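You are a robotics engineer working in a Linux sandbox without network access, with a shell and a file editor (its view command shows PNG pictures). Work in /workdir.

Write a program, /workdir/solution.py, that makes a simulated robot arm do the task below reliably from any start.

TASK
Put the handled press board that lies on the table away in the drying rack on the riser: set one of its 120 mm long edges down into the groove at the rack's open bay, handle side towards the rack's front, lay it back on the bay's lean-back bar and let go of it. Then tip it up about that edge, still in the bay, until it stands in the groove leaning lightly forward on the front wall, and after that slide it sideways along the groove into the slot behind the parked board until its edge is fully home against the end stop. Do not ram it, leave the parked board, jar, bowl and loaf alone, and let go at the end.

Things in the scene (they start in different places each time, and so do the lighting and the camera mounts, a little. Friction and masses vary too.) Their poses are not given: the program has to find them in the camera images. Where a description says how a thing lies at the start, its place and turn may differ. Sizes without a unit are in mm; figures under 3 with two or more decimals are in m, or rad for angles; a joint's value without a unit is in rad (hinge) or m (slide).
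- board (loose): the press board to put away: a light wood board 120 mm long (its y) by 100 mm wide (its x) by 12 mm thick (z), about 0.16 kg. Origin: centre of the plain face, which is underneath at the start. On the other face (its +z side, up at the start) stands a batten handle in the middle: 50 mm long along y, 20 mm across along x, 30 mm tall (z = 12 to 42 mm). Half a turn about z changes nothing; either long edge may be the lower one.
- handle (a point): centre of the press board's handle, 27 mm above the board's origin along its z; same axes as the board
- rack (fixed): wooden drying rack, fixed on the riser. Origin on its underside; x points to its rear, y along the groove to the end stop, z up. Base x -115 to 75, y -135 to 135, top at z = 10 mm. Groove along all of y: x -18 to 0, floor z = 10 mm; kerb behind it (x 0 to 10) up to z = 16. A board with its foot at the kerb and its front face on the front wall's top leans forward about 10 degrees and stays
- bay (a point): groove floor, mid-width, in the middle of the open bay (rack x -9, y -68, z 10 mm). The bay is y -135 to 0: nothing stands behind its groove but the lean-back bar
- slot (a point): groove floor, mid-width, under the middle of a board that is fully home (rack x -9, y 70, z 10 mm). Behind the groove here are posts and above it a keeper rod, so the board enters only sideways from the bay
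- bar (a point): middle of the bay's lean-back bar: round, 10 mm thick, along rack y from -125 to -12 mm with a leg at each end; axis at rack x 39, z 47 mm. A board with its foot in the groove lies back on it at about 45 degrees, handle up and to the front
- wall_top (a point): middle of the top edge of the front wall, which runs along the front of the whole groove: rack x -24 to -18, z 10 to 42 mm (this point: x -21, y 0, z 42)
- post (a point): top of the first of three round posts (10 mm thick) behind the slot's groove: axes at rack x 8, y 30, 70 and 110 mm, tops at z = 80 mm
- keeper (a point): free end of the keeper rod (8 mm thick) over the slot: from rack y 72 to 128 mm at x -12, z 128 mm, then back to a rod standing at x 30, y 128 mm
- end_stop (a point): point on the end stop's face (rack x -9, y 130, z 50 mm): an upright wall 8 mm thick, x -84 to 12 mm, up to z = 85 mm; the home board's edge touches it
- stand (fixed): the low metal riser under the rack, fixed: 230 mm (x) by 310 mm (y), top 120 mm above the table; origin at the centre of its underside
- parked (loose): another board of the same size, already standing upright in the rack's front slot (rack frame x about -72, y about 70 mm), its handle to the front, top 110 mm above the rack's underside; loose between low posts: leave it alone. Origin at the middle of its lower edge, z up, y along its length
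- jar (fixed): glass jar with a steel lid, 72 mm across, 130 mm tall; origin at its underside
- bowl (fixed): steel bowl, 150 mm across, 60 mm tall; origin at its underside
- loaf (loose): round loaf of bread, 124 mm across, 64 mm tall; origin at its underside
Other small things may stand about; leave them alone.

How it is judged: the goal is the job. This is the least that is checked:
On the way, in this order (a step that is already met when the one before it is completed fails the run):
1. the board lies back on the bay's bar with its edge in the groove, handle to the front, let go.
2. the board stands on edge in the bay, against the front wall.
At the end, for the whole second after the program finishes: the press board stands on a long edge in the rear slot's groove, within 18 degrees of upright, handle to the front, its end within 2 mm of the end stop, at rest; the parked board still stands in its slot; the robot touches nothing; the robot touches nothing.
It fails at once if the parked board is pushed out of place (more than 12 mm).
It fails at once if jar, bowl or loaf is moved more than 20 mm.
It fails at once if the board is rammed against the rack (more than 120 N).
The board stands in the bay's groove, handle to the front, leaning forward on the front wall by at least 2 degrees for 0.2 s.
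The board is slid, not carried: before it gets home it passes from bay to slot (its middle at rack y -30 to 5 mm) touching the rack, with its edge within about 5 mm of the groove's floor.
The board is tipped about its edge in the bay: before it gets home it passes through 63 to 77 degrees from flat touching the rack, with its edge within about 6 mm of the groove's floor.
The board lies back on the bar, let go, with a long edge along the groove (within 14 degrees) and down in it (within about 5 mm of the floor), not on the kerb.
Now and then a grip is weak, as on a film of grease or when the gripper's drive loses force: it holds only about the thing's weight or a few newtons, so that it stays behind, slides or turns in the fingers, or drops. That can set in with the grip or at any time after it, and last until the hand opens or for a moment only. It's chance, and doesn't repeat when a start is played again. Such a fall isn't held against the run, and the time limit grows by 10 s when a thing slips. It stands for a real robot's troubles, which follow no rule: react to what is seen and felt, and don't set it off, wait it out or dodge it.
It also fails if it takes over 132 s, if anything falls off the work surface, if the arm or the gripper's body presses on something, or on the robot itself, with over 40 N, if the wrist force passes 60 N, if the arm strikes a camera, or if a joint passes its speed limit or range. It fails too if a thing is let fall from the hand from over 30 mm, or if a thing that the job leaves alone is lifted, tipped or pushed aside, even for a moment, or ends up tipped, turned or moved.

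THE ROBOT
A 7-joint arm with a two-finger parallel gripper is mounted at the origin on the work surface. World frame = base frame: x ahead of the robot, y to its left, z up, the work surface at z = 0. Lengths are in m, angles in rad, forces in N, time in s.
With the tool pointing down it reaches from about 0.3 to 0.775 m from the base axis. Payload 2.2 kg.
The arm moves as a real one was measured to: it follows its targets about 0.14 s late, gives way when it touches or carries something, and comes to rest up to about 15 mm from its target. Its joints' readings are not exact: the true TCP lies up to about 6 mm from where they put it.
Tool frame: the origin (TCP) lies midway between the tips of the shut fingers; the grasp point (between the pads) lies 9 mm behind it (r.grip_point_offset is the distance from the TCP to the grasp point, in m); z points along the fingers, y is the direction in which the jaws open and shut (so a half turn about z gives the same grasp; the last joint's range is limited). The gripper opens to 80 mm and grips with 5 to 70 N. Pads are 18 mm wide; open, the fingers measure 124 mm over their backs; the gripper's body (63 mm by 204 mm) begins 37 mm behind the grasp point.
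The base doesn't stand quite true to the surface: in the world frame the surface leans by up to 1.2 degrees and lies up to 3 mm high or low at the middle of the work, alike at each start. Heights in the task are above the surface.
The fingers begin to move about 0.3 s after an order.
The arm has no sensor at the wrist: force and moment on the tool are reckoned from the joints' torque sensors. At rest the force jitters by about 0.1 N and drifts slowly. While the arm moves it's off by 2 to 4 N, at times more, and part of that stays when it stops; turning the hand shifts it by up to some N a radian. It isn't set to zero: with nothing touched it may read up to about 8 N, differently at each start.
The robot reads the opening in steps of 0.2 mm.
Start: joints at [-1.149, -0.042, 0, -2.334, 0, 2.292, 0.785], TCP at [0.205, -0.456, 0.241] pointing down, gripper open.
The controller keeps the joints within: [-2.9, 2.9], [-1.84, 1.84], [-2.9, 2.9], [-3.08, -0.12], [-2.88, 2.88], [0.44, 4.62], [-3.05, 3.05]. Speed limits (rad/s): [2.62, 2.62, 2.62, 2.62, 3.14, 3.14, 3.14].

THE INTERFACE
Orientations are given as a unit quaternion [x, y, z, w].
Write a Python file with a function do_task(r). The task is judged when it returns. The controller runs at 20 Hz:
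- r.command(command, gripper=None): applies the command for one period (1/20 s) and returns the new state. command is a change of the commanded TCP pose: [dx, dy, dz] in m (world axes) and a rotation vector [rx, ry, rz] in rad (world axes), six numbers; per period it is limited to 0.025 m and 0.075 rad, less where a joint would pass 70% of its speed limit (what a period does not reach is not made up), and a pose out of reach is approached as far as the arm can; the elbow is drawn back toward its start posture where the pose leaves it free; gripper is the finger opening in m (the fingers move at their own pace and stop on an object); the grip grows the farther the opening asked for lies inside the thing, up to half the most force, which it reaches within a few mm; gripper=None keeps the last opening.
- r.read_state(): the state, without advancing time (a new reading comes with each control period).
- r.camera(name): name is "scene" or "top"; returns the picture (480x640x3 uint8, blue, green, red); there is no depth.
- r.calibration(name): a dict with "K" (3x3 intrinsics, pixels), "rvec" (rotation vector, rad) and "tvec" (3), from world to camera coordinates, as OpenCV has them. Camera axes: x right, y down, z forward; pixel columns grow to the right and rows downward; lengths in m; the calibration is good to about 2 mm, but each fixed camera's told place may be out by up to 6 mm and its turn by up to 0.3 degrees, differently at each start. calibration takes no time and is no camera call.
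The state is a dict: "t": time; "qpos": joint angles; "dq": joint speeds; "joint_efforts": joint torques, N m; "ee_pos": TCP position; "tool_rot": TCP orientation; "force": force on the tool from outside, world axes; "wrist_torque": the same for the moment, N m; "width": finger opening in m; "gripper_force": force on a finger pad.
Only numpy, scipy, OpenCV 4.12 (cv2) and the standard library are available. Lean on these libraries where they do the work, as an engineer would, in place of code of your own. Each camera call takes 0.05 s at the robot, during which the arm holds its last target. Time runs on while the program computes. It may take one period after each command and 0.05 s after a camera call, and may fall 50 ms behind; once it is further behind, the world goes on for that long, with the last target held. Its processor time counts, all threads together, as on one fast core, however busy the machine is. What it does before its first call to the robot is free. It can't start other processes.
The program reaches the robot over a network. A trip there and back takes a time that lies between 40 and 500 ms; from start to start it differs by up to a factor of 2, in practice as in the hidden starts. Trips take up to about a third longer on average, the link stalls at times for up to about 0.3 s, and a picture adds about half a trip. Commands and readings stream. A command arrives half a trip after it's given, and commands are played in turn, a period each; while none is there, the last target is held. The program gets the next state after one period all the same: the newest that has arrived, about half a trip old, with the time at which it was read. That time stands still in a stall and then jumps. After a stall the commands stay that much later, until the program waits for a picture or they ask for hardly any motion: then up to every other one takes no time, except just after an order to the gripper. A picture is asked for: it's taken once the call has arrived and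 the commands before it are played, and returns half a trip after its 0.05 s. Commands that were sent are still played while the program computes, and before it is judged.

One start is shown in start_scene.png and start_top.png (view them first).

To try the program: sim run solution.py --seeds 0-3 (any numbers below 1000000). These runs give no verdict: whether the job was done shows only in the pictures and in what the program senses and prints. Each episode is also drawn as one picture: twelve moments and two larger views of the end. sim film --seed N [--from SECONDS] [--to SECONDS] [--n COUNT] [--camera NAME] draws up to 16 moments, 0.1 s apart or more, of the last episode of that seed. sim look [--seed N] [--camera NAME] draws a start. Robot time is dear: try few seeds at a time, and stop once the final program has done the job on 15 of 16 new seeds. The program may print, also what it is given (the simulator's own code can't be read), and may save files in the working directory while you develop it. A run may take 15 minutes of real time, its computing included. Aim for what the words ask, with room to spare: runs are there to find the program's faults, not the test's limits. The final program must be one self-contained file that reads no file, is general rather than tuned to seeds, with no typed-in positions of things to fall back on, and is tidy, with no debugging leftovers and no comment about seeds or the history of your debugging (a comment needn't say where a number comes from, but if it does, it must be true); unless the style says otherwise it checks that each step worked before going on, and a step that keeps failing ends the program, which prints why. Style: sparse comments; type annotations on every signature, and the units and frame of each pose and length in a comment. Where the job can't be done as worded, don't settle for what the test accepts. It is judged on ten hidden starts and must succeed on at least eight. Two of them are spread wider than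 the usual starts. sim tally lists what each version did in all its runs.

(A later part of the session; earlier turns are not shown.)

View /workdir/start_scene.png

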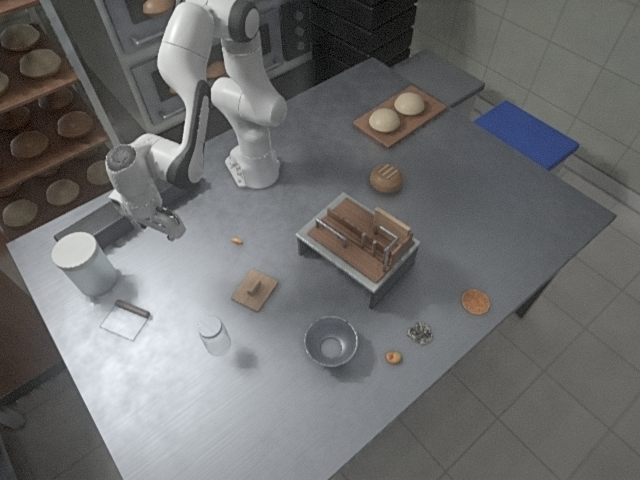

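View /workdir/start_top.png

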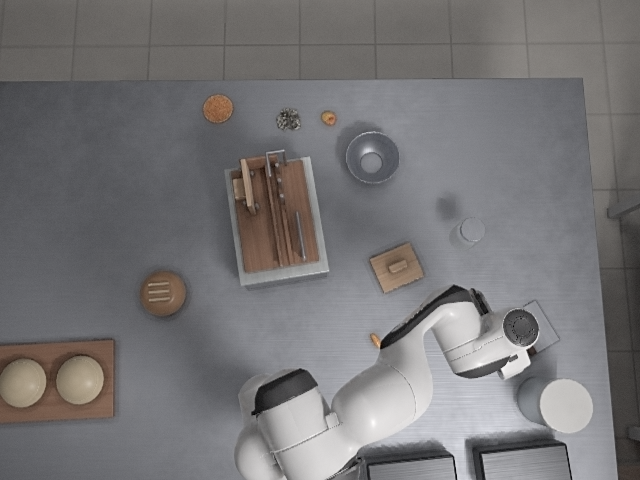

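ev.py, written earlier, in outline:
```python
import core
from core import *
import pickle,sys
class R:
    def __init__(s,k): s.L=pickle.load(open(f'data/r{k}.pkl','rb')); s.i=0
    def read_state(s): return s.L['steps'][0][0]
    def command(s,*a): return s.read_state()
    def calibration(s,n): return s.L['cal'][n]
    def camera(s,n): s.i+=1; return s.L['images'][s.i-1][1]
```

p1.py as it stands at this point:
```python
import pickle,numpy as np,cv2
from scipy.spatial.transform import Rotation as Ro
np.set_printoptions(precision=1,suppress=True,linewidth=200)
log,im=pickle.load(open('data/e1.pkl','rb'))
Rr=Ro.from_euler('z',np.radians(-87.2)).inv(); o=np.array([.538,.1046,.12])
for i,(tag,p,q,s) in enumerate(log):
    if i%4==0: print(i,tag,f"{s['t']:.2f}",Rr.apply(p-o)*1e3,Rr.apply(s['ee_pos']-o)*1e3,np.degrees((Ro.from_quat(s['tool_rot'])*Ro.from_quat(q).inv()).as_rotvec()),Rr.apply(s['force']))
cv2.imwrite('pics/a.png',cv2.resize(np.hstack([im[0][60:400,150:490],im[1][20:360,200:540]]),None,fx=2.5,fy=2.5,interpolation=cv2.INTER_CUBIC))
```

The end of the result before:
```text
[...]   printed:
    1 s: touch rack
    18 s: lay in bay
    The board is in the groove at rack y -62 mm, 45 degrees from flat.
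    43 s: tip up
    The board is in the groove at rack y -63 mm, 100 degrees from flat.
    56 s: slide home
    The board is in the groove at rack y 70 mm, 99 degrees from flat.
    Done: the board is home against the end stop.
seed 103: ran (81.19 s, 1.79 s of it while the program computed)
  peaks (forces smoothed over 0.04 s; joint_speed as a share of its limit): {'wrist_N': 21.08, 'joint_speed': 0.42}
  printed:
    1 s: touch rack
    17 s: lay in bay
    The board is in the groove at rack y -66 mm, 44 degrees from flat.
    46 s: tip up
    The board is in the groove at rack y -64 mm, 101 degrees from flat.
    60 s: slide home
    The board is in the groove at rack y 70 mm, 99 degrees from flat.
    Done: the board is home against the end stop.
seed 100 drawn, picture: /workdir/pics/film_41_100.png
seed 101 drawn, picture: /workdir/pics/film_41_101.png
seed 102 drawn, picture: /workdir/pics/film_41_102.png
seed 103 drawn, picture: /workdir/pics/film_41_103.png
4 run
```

```bash
cd /workdir; sim film --seed 100 --from 50 --to 76 --n 16; cat > ends.py <<'E'
import cv2,glob,sys,numpy as np
ims=[]
for s in sys.argv[1:]:
    f=sorted(glob.glob(f'pics/film_*_{s}.png'))[-1]; im=cv2.imread(f)[675:]
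    t=np.hstack([im[70:310,100:320],im[130:370,840:1090]]); t=cv2.resize(t,None,fx=1.9,fy=1.9,interpolation=cv2.INTER_CUBIC); cv2.putText(t,s,(5,25),0,.9,(0,255,255),2); ims.append(t)
cv2.imwrite('pics/a.png',np.vstack([np.hstack(ims[i:i+2]) for i in range(0,len(ims),2)]))
E
python3 ends.py 100 101 102 103
```

View /workdir/pics/a.png

View /workdir/pics/part_3_100.png

```text
picture: /workdir/pics/part_3_100.png
```

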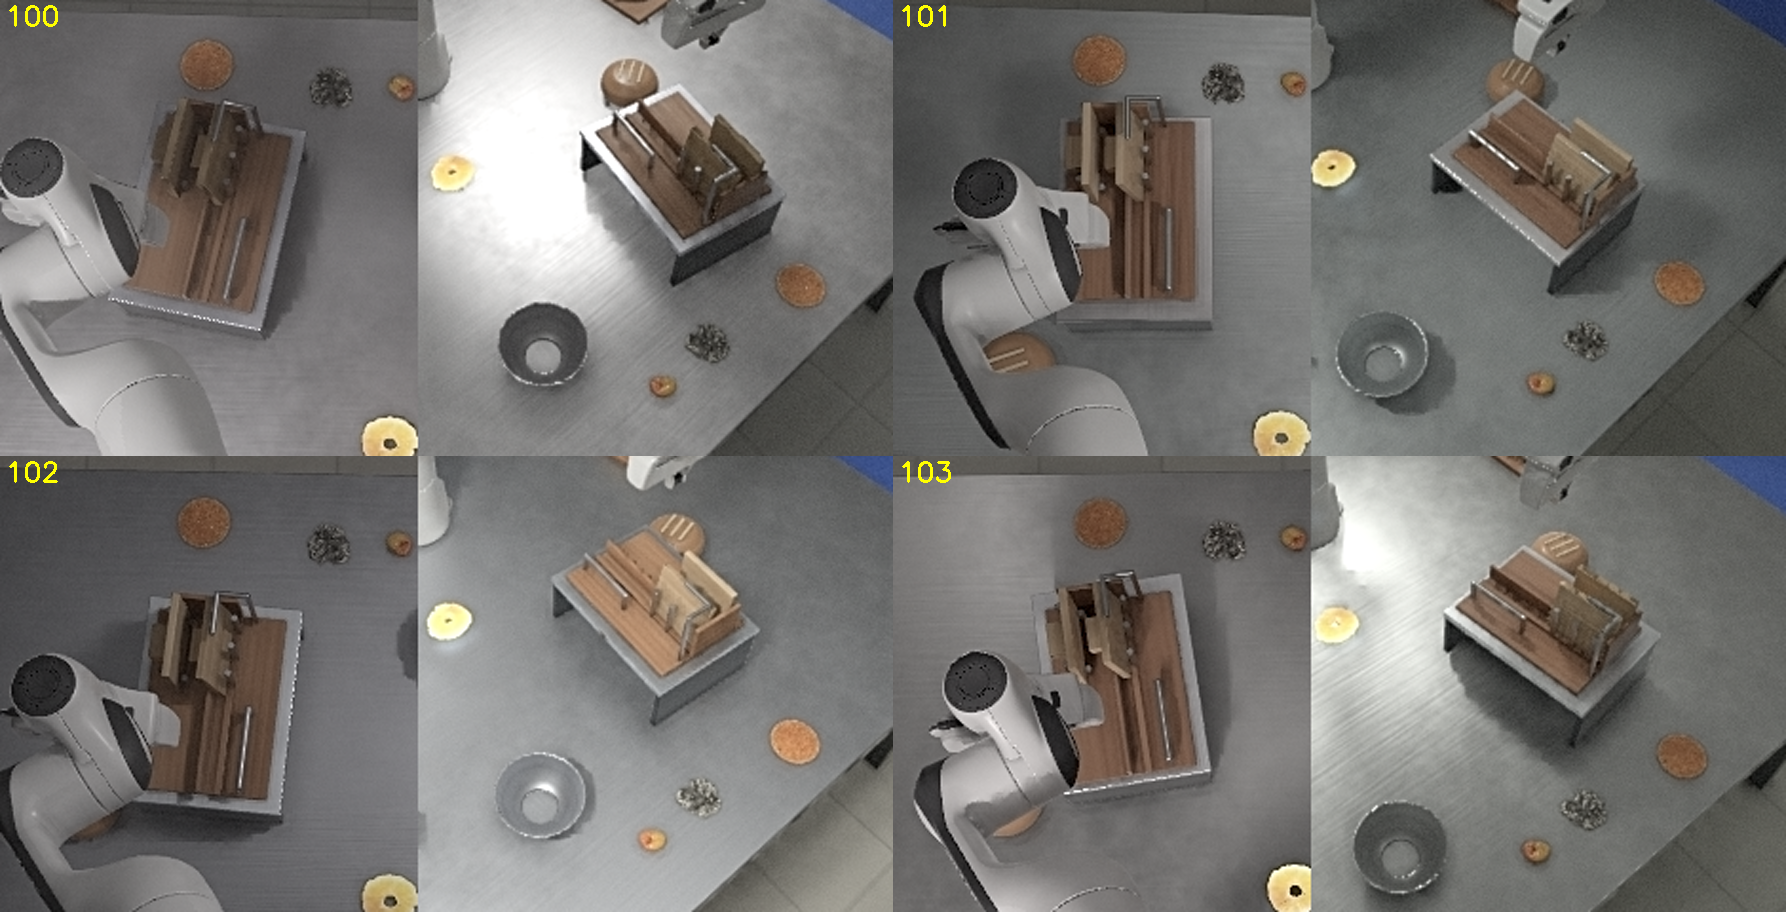

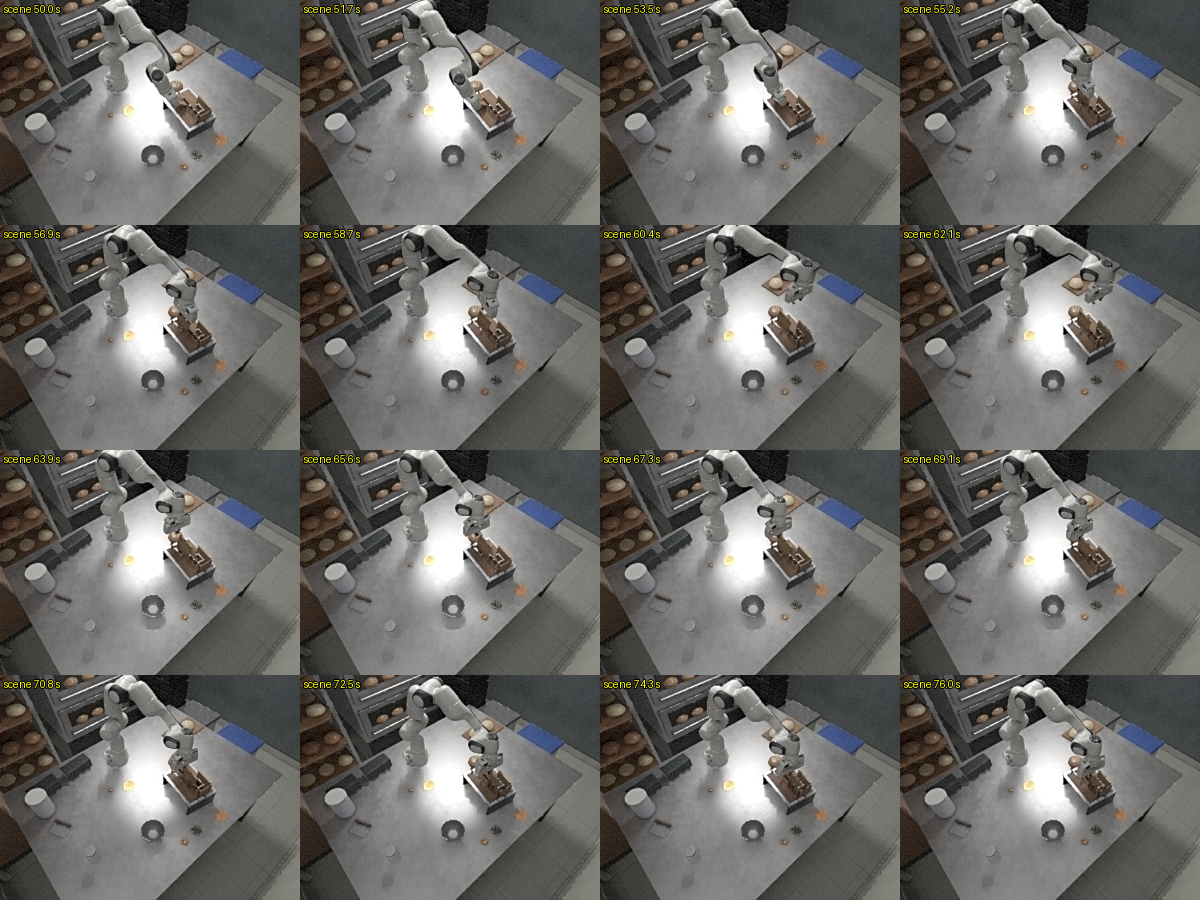

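```bash
cd /workdir; cat > pk.py <<'E'
from ev import *
for k in (7,9,10,11,12,13,14,15,17,18):
    r=R(k); j=Job(r); r.i=len(r.L['images'])-2; last=j.look(); o=[]
    for V in (j.background,last):
        place=lambda rows:j.rack@poses(rows)
        o.append(fit(V[:1],PARKED,place,np.zeros(6),(.005,.005,0,0,0,.03),[(j.rack,RACK)],step=.004,rounds=30)[0])
    print(k,((o[1]-o[0])[[0,1,5]]*(1e3,1e3,57)).round(1))
E
OMP_NUM_THREADS=1 python3 pk.py; sim run solution.py --seeds 104-109 | grep -v drawn
```

```text
7 [1.6 2.6 1.2]
9 [ 1.1 -1.  -0. ]
10 [-0.2 -2.3 -0.2]
11 [ 0.4 -0.5  0.2]
12 [ 4.4 -0.2  1.5]
13 [0.1 0.4 0.1]
14 [-0.2  0.4  0. ]
15 [ 0. -1. -0.]
17 [ 0.2  0.7 -0.1]
18 [-0.1 -3.3 -0.3]
seed 104: ran (82.21 s, 1.88 s of it while the program computed)
  peaks (forces smoothed over 0.04 s; joint_speed as a share of its limit): {'wrist_N': 19.48, 'joint_speed': 0.43}
  printed:
    1 s: touch rack
    18 s: lay in bay
    The board is in the groove at rack y -65 mm, 46 degrees from flat.
    47 s: tip up
    The board is in the groove at rack y -65 mm, 100 degrees from flat.
    61 s: slide home
    The board is in the groove at rack y 69 mm, 99 degrees from flat.
    Done: the board is home against the end stop.
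seed 105: ran (75.68 s, 1.86 s of it while the program computed)
  peaks (forces smoothed over 0.04 s; joint_speed as a share of its limit): {'wrist_N': 15.46, 'joint_speed': 0.42}
  printed:
    1 s: touch rack
    17 s: lay in bay
    The board is in the groove at rack y -66 mm, 45 degrees from flat.
    44 s: tip up
    The board is in the groove at rack y -64 mm, 100 degrees from flat.
    57 s: slide home
    The board is in the groove at rack y 72 mm, 103 degrees from flat.
    Done: the board is home against the end stop.
seed 106: ran (89.02 s, 1.83 s of it while the program computed)
  peaks (forces smoothed over 0.04 s; joint_speed as a share of its limit): {'wrist_N': 17.68, 'joint_speed': 0.42}
  printed:
    1 s: touch rack
    17 s: draw clear
    31 s: lay in bay
    The board is in the groove at rack y -66 mm, 45 degrees from flat.
    57 s: tip up
    The board is in the groove at rack y -66 mm, 100 degrees from flat.
    69 s: slide home
    The board is in the groove at rack y 70 mm, 101 degrees from flat.
    Done: the board is home against the end stop.
seed 107: ran (86.39 s, 2.02 s of it while the program computed)
  peaks (forces smoothed over 0.04 s; joint_speed as a share of its limit): {'wrist_N': 17.84, 'joint_speed': 0.42}
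  printed:
    1 s: touch rack
    16 s: lay in bay
    The board is in the groove at rack y -65 mm, 45 degrees from flat.
    43 s: tip up
    The board is in the groove at rack y -62 mm, 100 degrees from flat.
    56 s: slide home
    The board is in the groove at rack y 70 mm, 113 degrees from flat.
    73 s: slide home
    The board is in the groove at rack y 69 mm, 101 degrees from flat.
    Done: the board is home against the end stop.
seed 108: ran (95.39 s, 1.62 s of it while the program computed)
  peaks (forces smoothed over 0.04 s; joint_speed as a share of its limit): {'wrist_N': 18.22, 'joint_speed': 0.42}
  printed:
    1 s: touch rack
    17 s: draw clear
    32 s: lay in bay
    The board is in the groove at rack y -64 mm, 45 degrees from flat.
    61 s: tip up
    The board is in the groove at rack y -65 mm, 100 degrees from flat.
    75 s: slide home
    The board is in the groove at rack y 71 mm, 102 degrees from flat.
    Done: the board is home against the end stop.
seed 109: ran (97.31 s, 1.83 s of it while the program computed)
  peaks (forces smoothed over 0.04 s; joint_speed as a share of its limit): {'wrist_N': 18.62, 'joint_speed': 0.42}
  printed:
    1 s: touch rack
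    18 s: lay in bay
    The board is in the groove at rack y -66 mm, 45 degrees from flat.
    63 s: tip up
    The board is in the groove at rack y -66 mm, 99 degrees from flat.
    77 s: slide home
    The board is in the groove at rack y 69 mm, 101 degrees from flat.
    Done: the board is home against the end stop.
6 run
```

```bash
cd /workdir; sim film --seed 107 --from 68 --to 75 --n 2 --camera top; sim film --seed 109 --from 20 --to 62 --n 16; python3 - <<'E'
import pickle
from core import *
ims=[]
for k in (12,7,18):
    L=pickle.load(open(f'data/r{k}.pkl','rb')); I=L['images']
    for c in (0,1):
      for n,im,*_ in (I[c],I[-2+c]):
        cal=L['cal'][n]; v=View(im,cal['K'],I[-1][4]['cams'][c]); u=v.project(transform(L['rack'],np.array([[-.06,.07,.07]]))[0]).astype(int)-40
        t=cv2.resize(im[u[1]:u[1]+80,u[0]:u[0]+80],None,fx=5.5,fy=5.5,interpolation=cv2.INTER_CUBIC)
        for p in (v.project(transform(L['rack'],np.array([[x,y,.11] for x in (-.078,-.066) for y in (.01,.07,.13)])))-u+.5)*5.5: cv2.circle(t,tuple(p.astype(int)),2,(0,255,0),-1)
        ims.append(t)
cv2.imwrite('pics/a.png',np.vstack([np.hstack(ims[i:i+4]) for i in range(0,12,4)]))
E
```

View /workdir/pics/a.png

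View /workdir/pics/part_4_107.png

View /workdir/pics/part_5_109.png

```text
picture: /workdir/pics/part_4_107.png
picture: /workdir/pics/part_5_109.png
```

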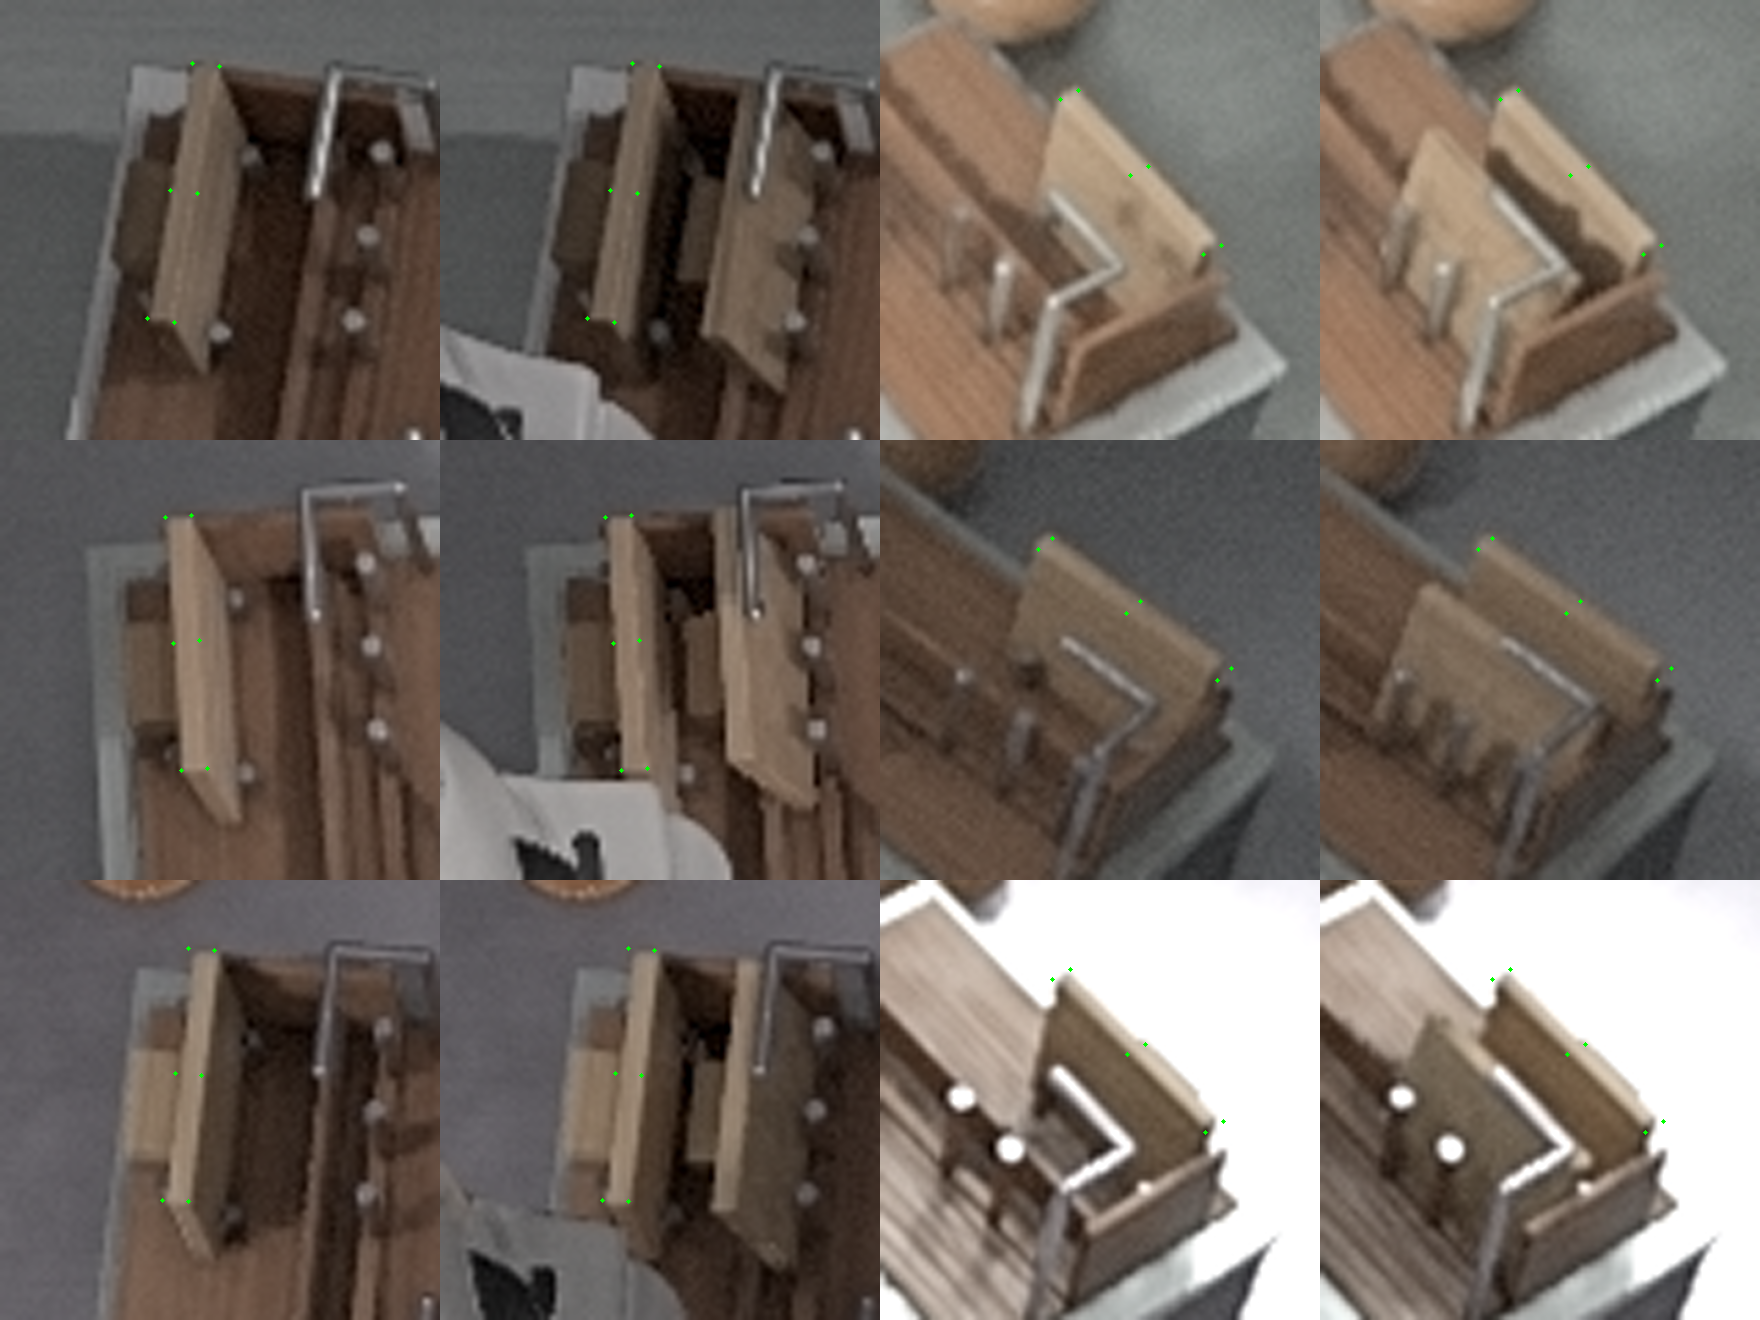

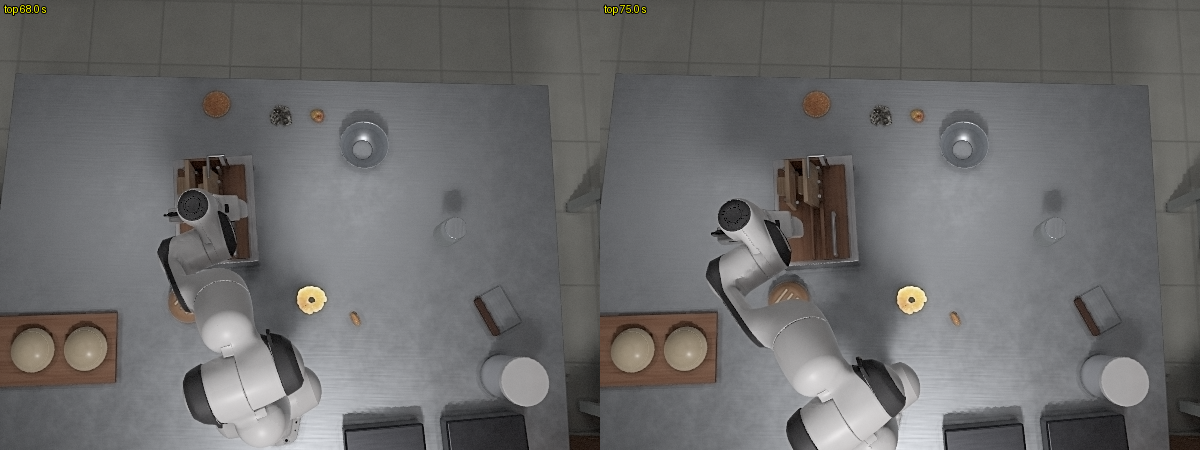

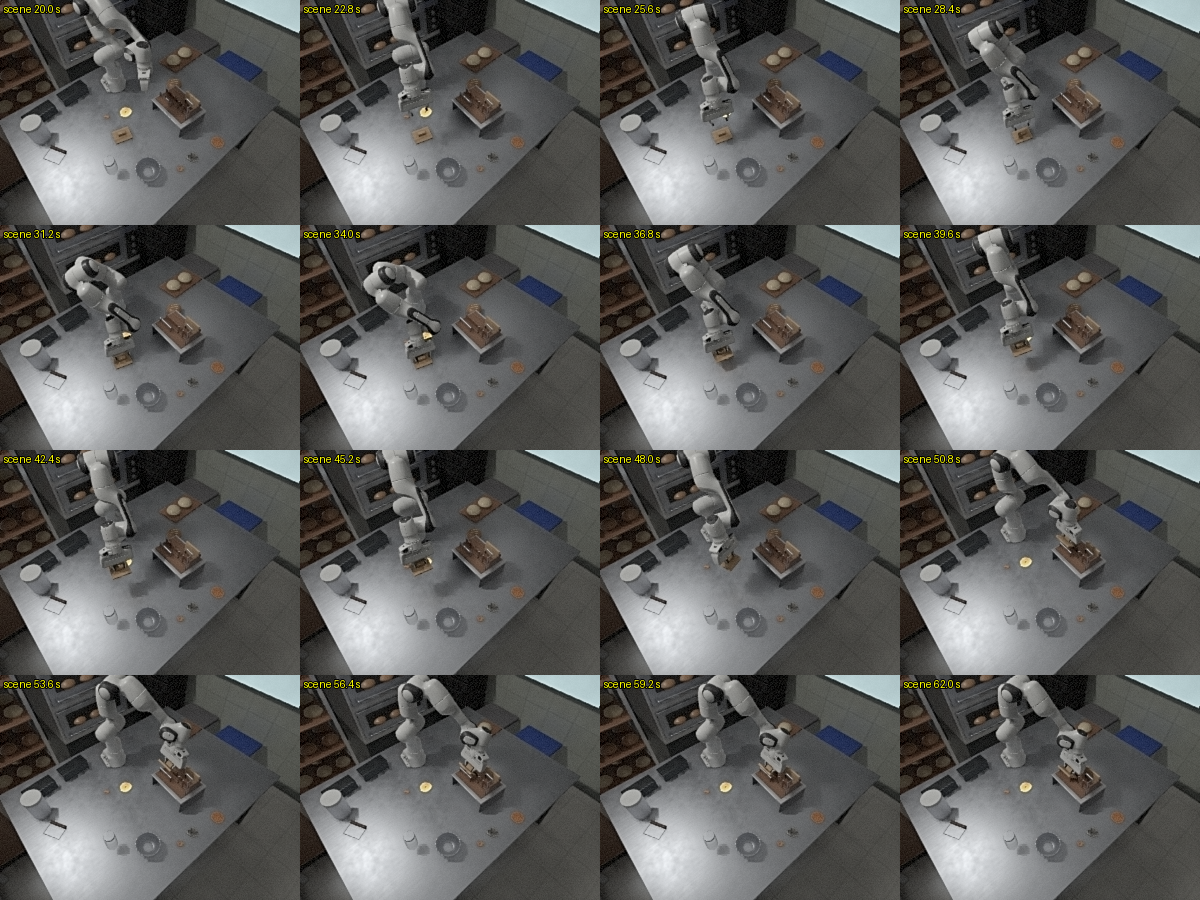

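```bash
cd /workdir; sim run solution.py --seeds 110-112 | grep -v drawn; sim run solution.py --seeds 113-115 | grep -v drawn
```

```text
seed 110: ran (82.48 s, 1.88 s of it while the program computed)
  peaks (forces smoothed over 0.04 s; joint_speed as a share of its limit): {'wrist_N': 17.92, 'joint_speed': 0.42}
  printed:
    1 s: touch rack
    18 s: lay in bay
    The board is in the groove at rack y -67 mm, 46 degrees from flat.
    48 s: tip up
    The board is in the groove at rack y -68 mm, 100 degrees from flat.
    62 s: slide home
    The board is in the groove at rack y 68 mm, 100 degrees from flat.
    Done: the board is home against the end stop.
seed 111: ran (78.36 s, 1.84 s of it while the program computed)
  peaks (forces smoothed over 0.04 s; joint_speed as a share of its limit): {'wrist_N': 19.46, 'joint_speed': 0.42}
  printed:
    1 s: touch rack
    16 s: lay in bay
    The board is in the groove at rack y -66 mm, 45 degrees from flat.
    46 s: tip up
    The board is in the groove at rack y -65 mm, 102 degrees from flat.
    59 s: slide home
    The board is in the groove at rack y 70 mm, 102 degrees from flat.
    Done: the board is home against the end stop.
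seed 112: ran (76.29 s, 1.88 s of it while the program computed)
  peaks (forces smoothed over 0.04 s; joint_speed as a share of its limit): {'wrist_N': 16.04, 'joint_speed': 0.42}
  printed:
    1 s: touch rack
    17 s: lay in bay
    The board is in the groove at rack y -64 mm, 43 degrees from flat.
    44 s: tip up
    The board is in the groove at rack y -66 mm, 100 degrees from flat.
    57 s: slide home
    The board is in the groove at rack y 71 mm, 100 degrees from flat.
    Done: the board is home against the end stop.
3 run
seed 113: ran (80.05 s, 1.96 s of it while the program computed)
  peaks (forces smoothed over 0.04 s; joint_speed as a share of its limit): {'wrist_N': 21.83, 'joint_speed': 0.42}
  printed:
    1 s: touch rack
    18 s: lay in bay
    The board is in the groove at rack y -65 mm, 46 degrees from flat.
    44 s: tip up
    The board is in the groove at rack y -67 mm, 100 degrees from flat.
    58 s: slide home
    The board is in the groove at rack y 70 mm, 101 degrees from flat.
    Done: the board is home against the end stop.
seed 114: ran (92.56 s, 1.78 s of it while the program computed)
  peaks (forces smoothed over 0.04 s; joint_speed as a share of its limit): {'wrist_N': 19.42, 'joint_speed': 0.42}
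  printed:
    1 s: touch rack
    17 s: draw clear
    32 s: lay in bay
    The board is in the groove at rack y -67 mm, 43 degrees from flat.
    58 s: tip up
    The board is in the groove at rack y -68 mm, 102 degrees from flat.
    71 s: slide home
    The board is in the groove at rack y 70 mm, 101 degrees from flat.
    Done: the board is home against the end stop.
seed 115: ran (80.66 s, 1.92 s of it while the program computed)
  peaks (forces smoothed over 0.04 s; joint_speed as a share of its limit): {'wrist_N': 22.39, 'joint_speed': 0.46}
  printed:
    1 s: touch rack
    17 s: lay in bay
    The board is in the groove at rack y -65 mm, 44 degrees from flat.
    45 s: tip up
    The board is in the groove at rack y -65 mm, 100 degrees from flat.
    59 s: slide home
    The board is in the groove at rack y 70 mm, 103 degrees from flat.
    Done: the board is home against the end stop.
3 run
```

```bash
cd /workdir; sed -i 's/fx=1.9,fy=1.9/fx=1.3,fy=1.3/; s/ims\[i:i+2\]) for i in range(0,len(ims),2)/ims[i:i+3]) for i in range(0,len(ims),3)/' ends.py; python3 ends.py $(seq 104 115); sim tally | tail -25; grep -n "print(\|open(\|seed" solution.py
```

View /workdir/pics/a.png

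```text
versions 1-4: 18 runs
version 5, dev.py: 1 runs, on seeds 2; peak wrist force 19 N, highest fall 1 mm, largest shift of a thing to be left alone 0 mm
version 6, dev.py: 3 runs, on seeds 0-1,11; peak wrist force 24 N, highest fall 0 mm, largest shift of a thing to be left alone 0 mm
version 7, dev.py: 2 runs, on seeds 0,9; peak wrist force 18 N, highest fall 2 mm, largest shift of a thing to be left alone 0 mm
version 8, dev.py: 3 runs, on seeds 7-9; peak wrist force 17 N, highest fall 0 mm, largest shift of a thing to be left alone 0 mm
version 9, dev.py: 3 runs, on seeds 7,9-10; peak wrist force 20 N, highest fall 0 mm, largest shift of a thing to be left alone 0 mm
version 10, dev2.py: 1 runs, on seeds 12; peak wrist force 19 N, highest fall 0 mm, largest shift of a thing to be left alone 0 mm
version 11, dev.py: 2 runs, on seeds 13-14; peak wrist force 16 N, highest fall 0 mm, largest shift of a thing to be left alone 0 mm
version 12, dev2.py: 1 runs, on seeds 15; peak wrist force 21 N, highest fall 8 mm, largest shift of a thing to be left alone 0 mm
version 13, dev2.py: 1 runs, on seeds 4; peak wrist force 17 N, highest fall 60 mm, largest shift of a thing to be left alone 0 mm
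version 14, dev2.py: 1 runs, on seeds 6; peak wrist force 16 N, highest fall 2 mm, largest shift of a thing to be left alone 0 mm
version 15, dev2.py: 1 runs, on seeds 5; peak wrist force 15 N, highest fall 0 mm, largest shift of a thing to be left alone 0 mm
version 16, solution.py as it stands: 16 runs, on seeds 100-115; peak wrist force 22 N, highest fall 2 mm, largest shift of a thing to be left alone 0 mm
201:                                  mutation=(0.3, 0.8), recombination=0.9, tol=0, polish=False, seed=0,
1014:            print(f"The board is in the groove at rack y {1000 * y:.0f} mm, {pitch:.0f} degrees from flat.")
1033:            print(f"{self.arm.state['t']:.0f} s: {name}")
1037:                print(f"Setback: {setback}.")
1045:        print("Done: the board is home against the end stop.")
1047:        print(f"Stopped: {reason}.")
```

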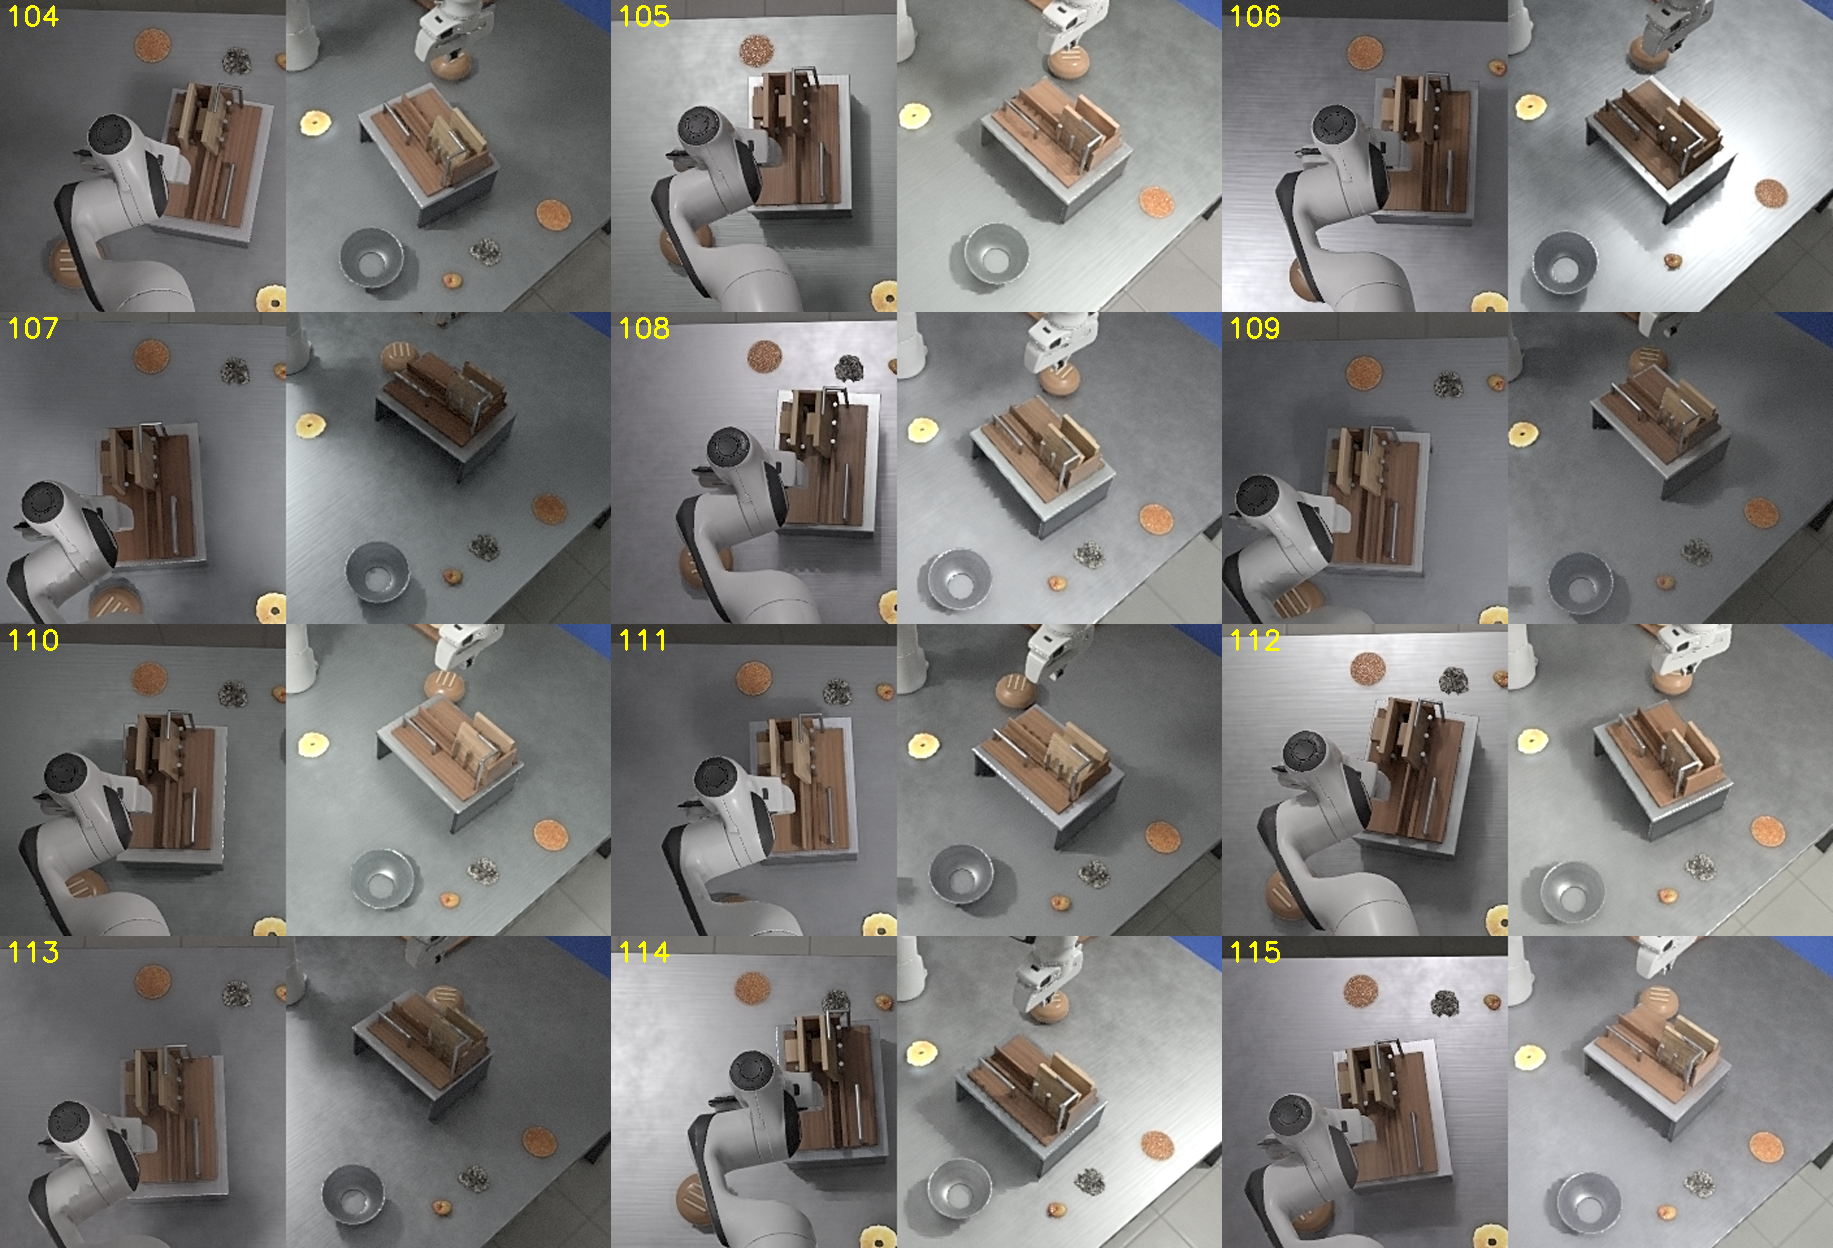

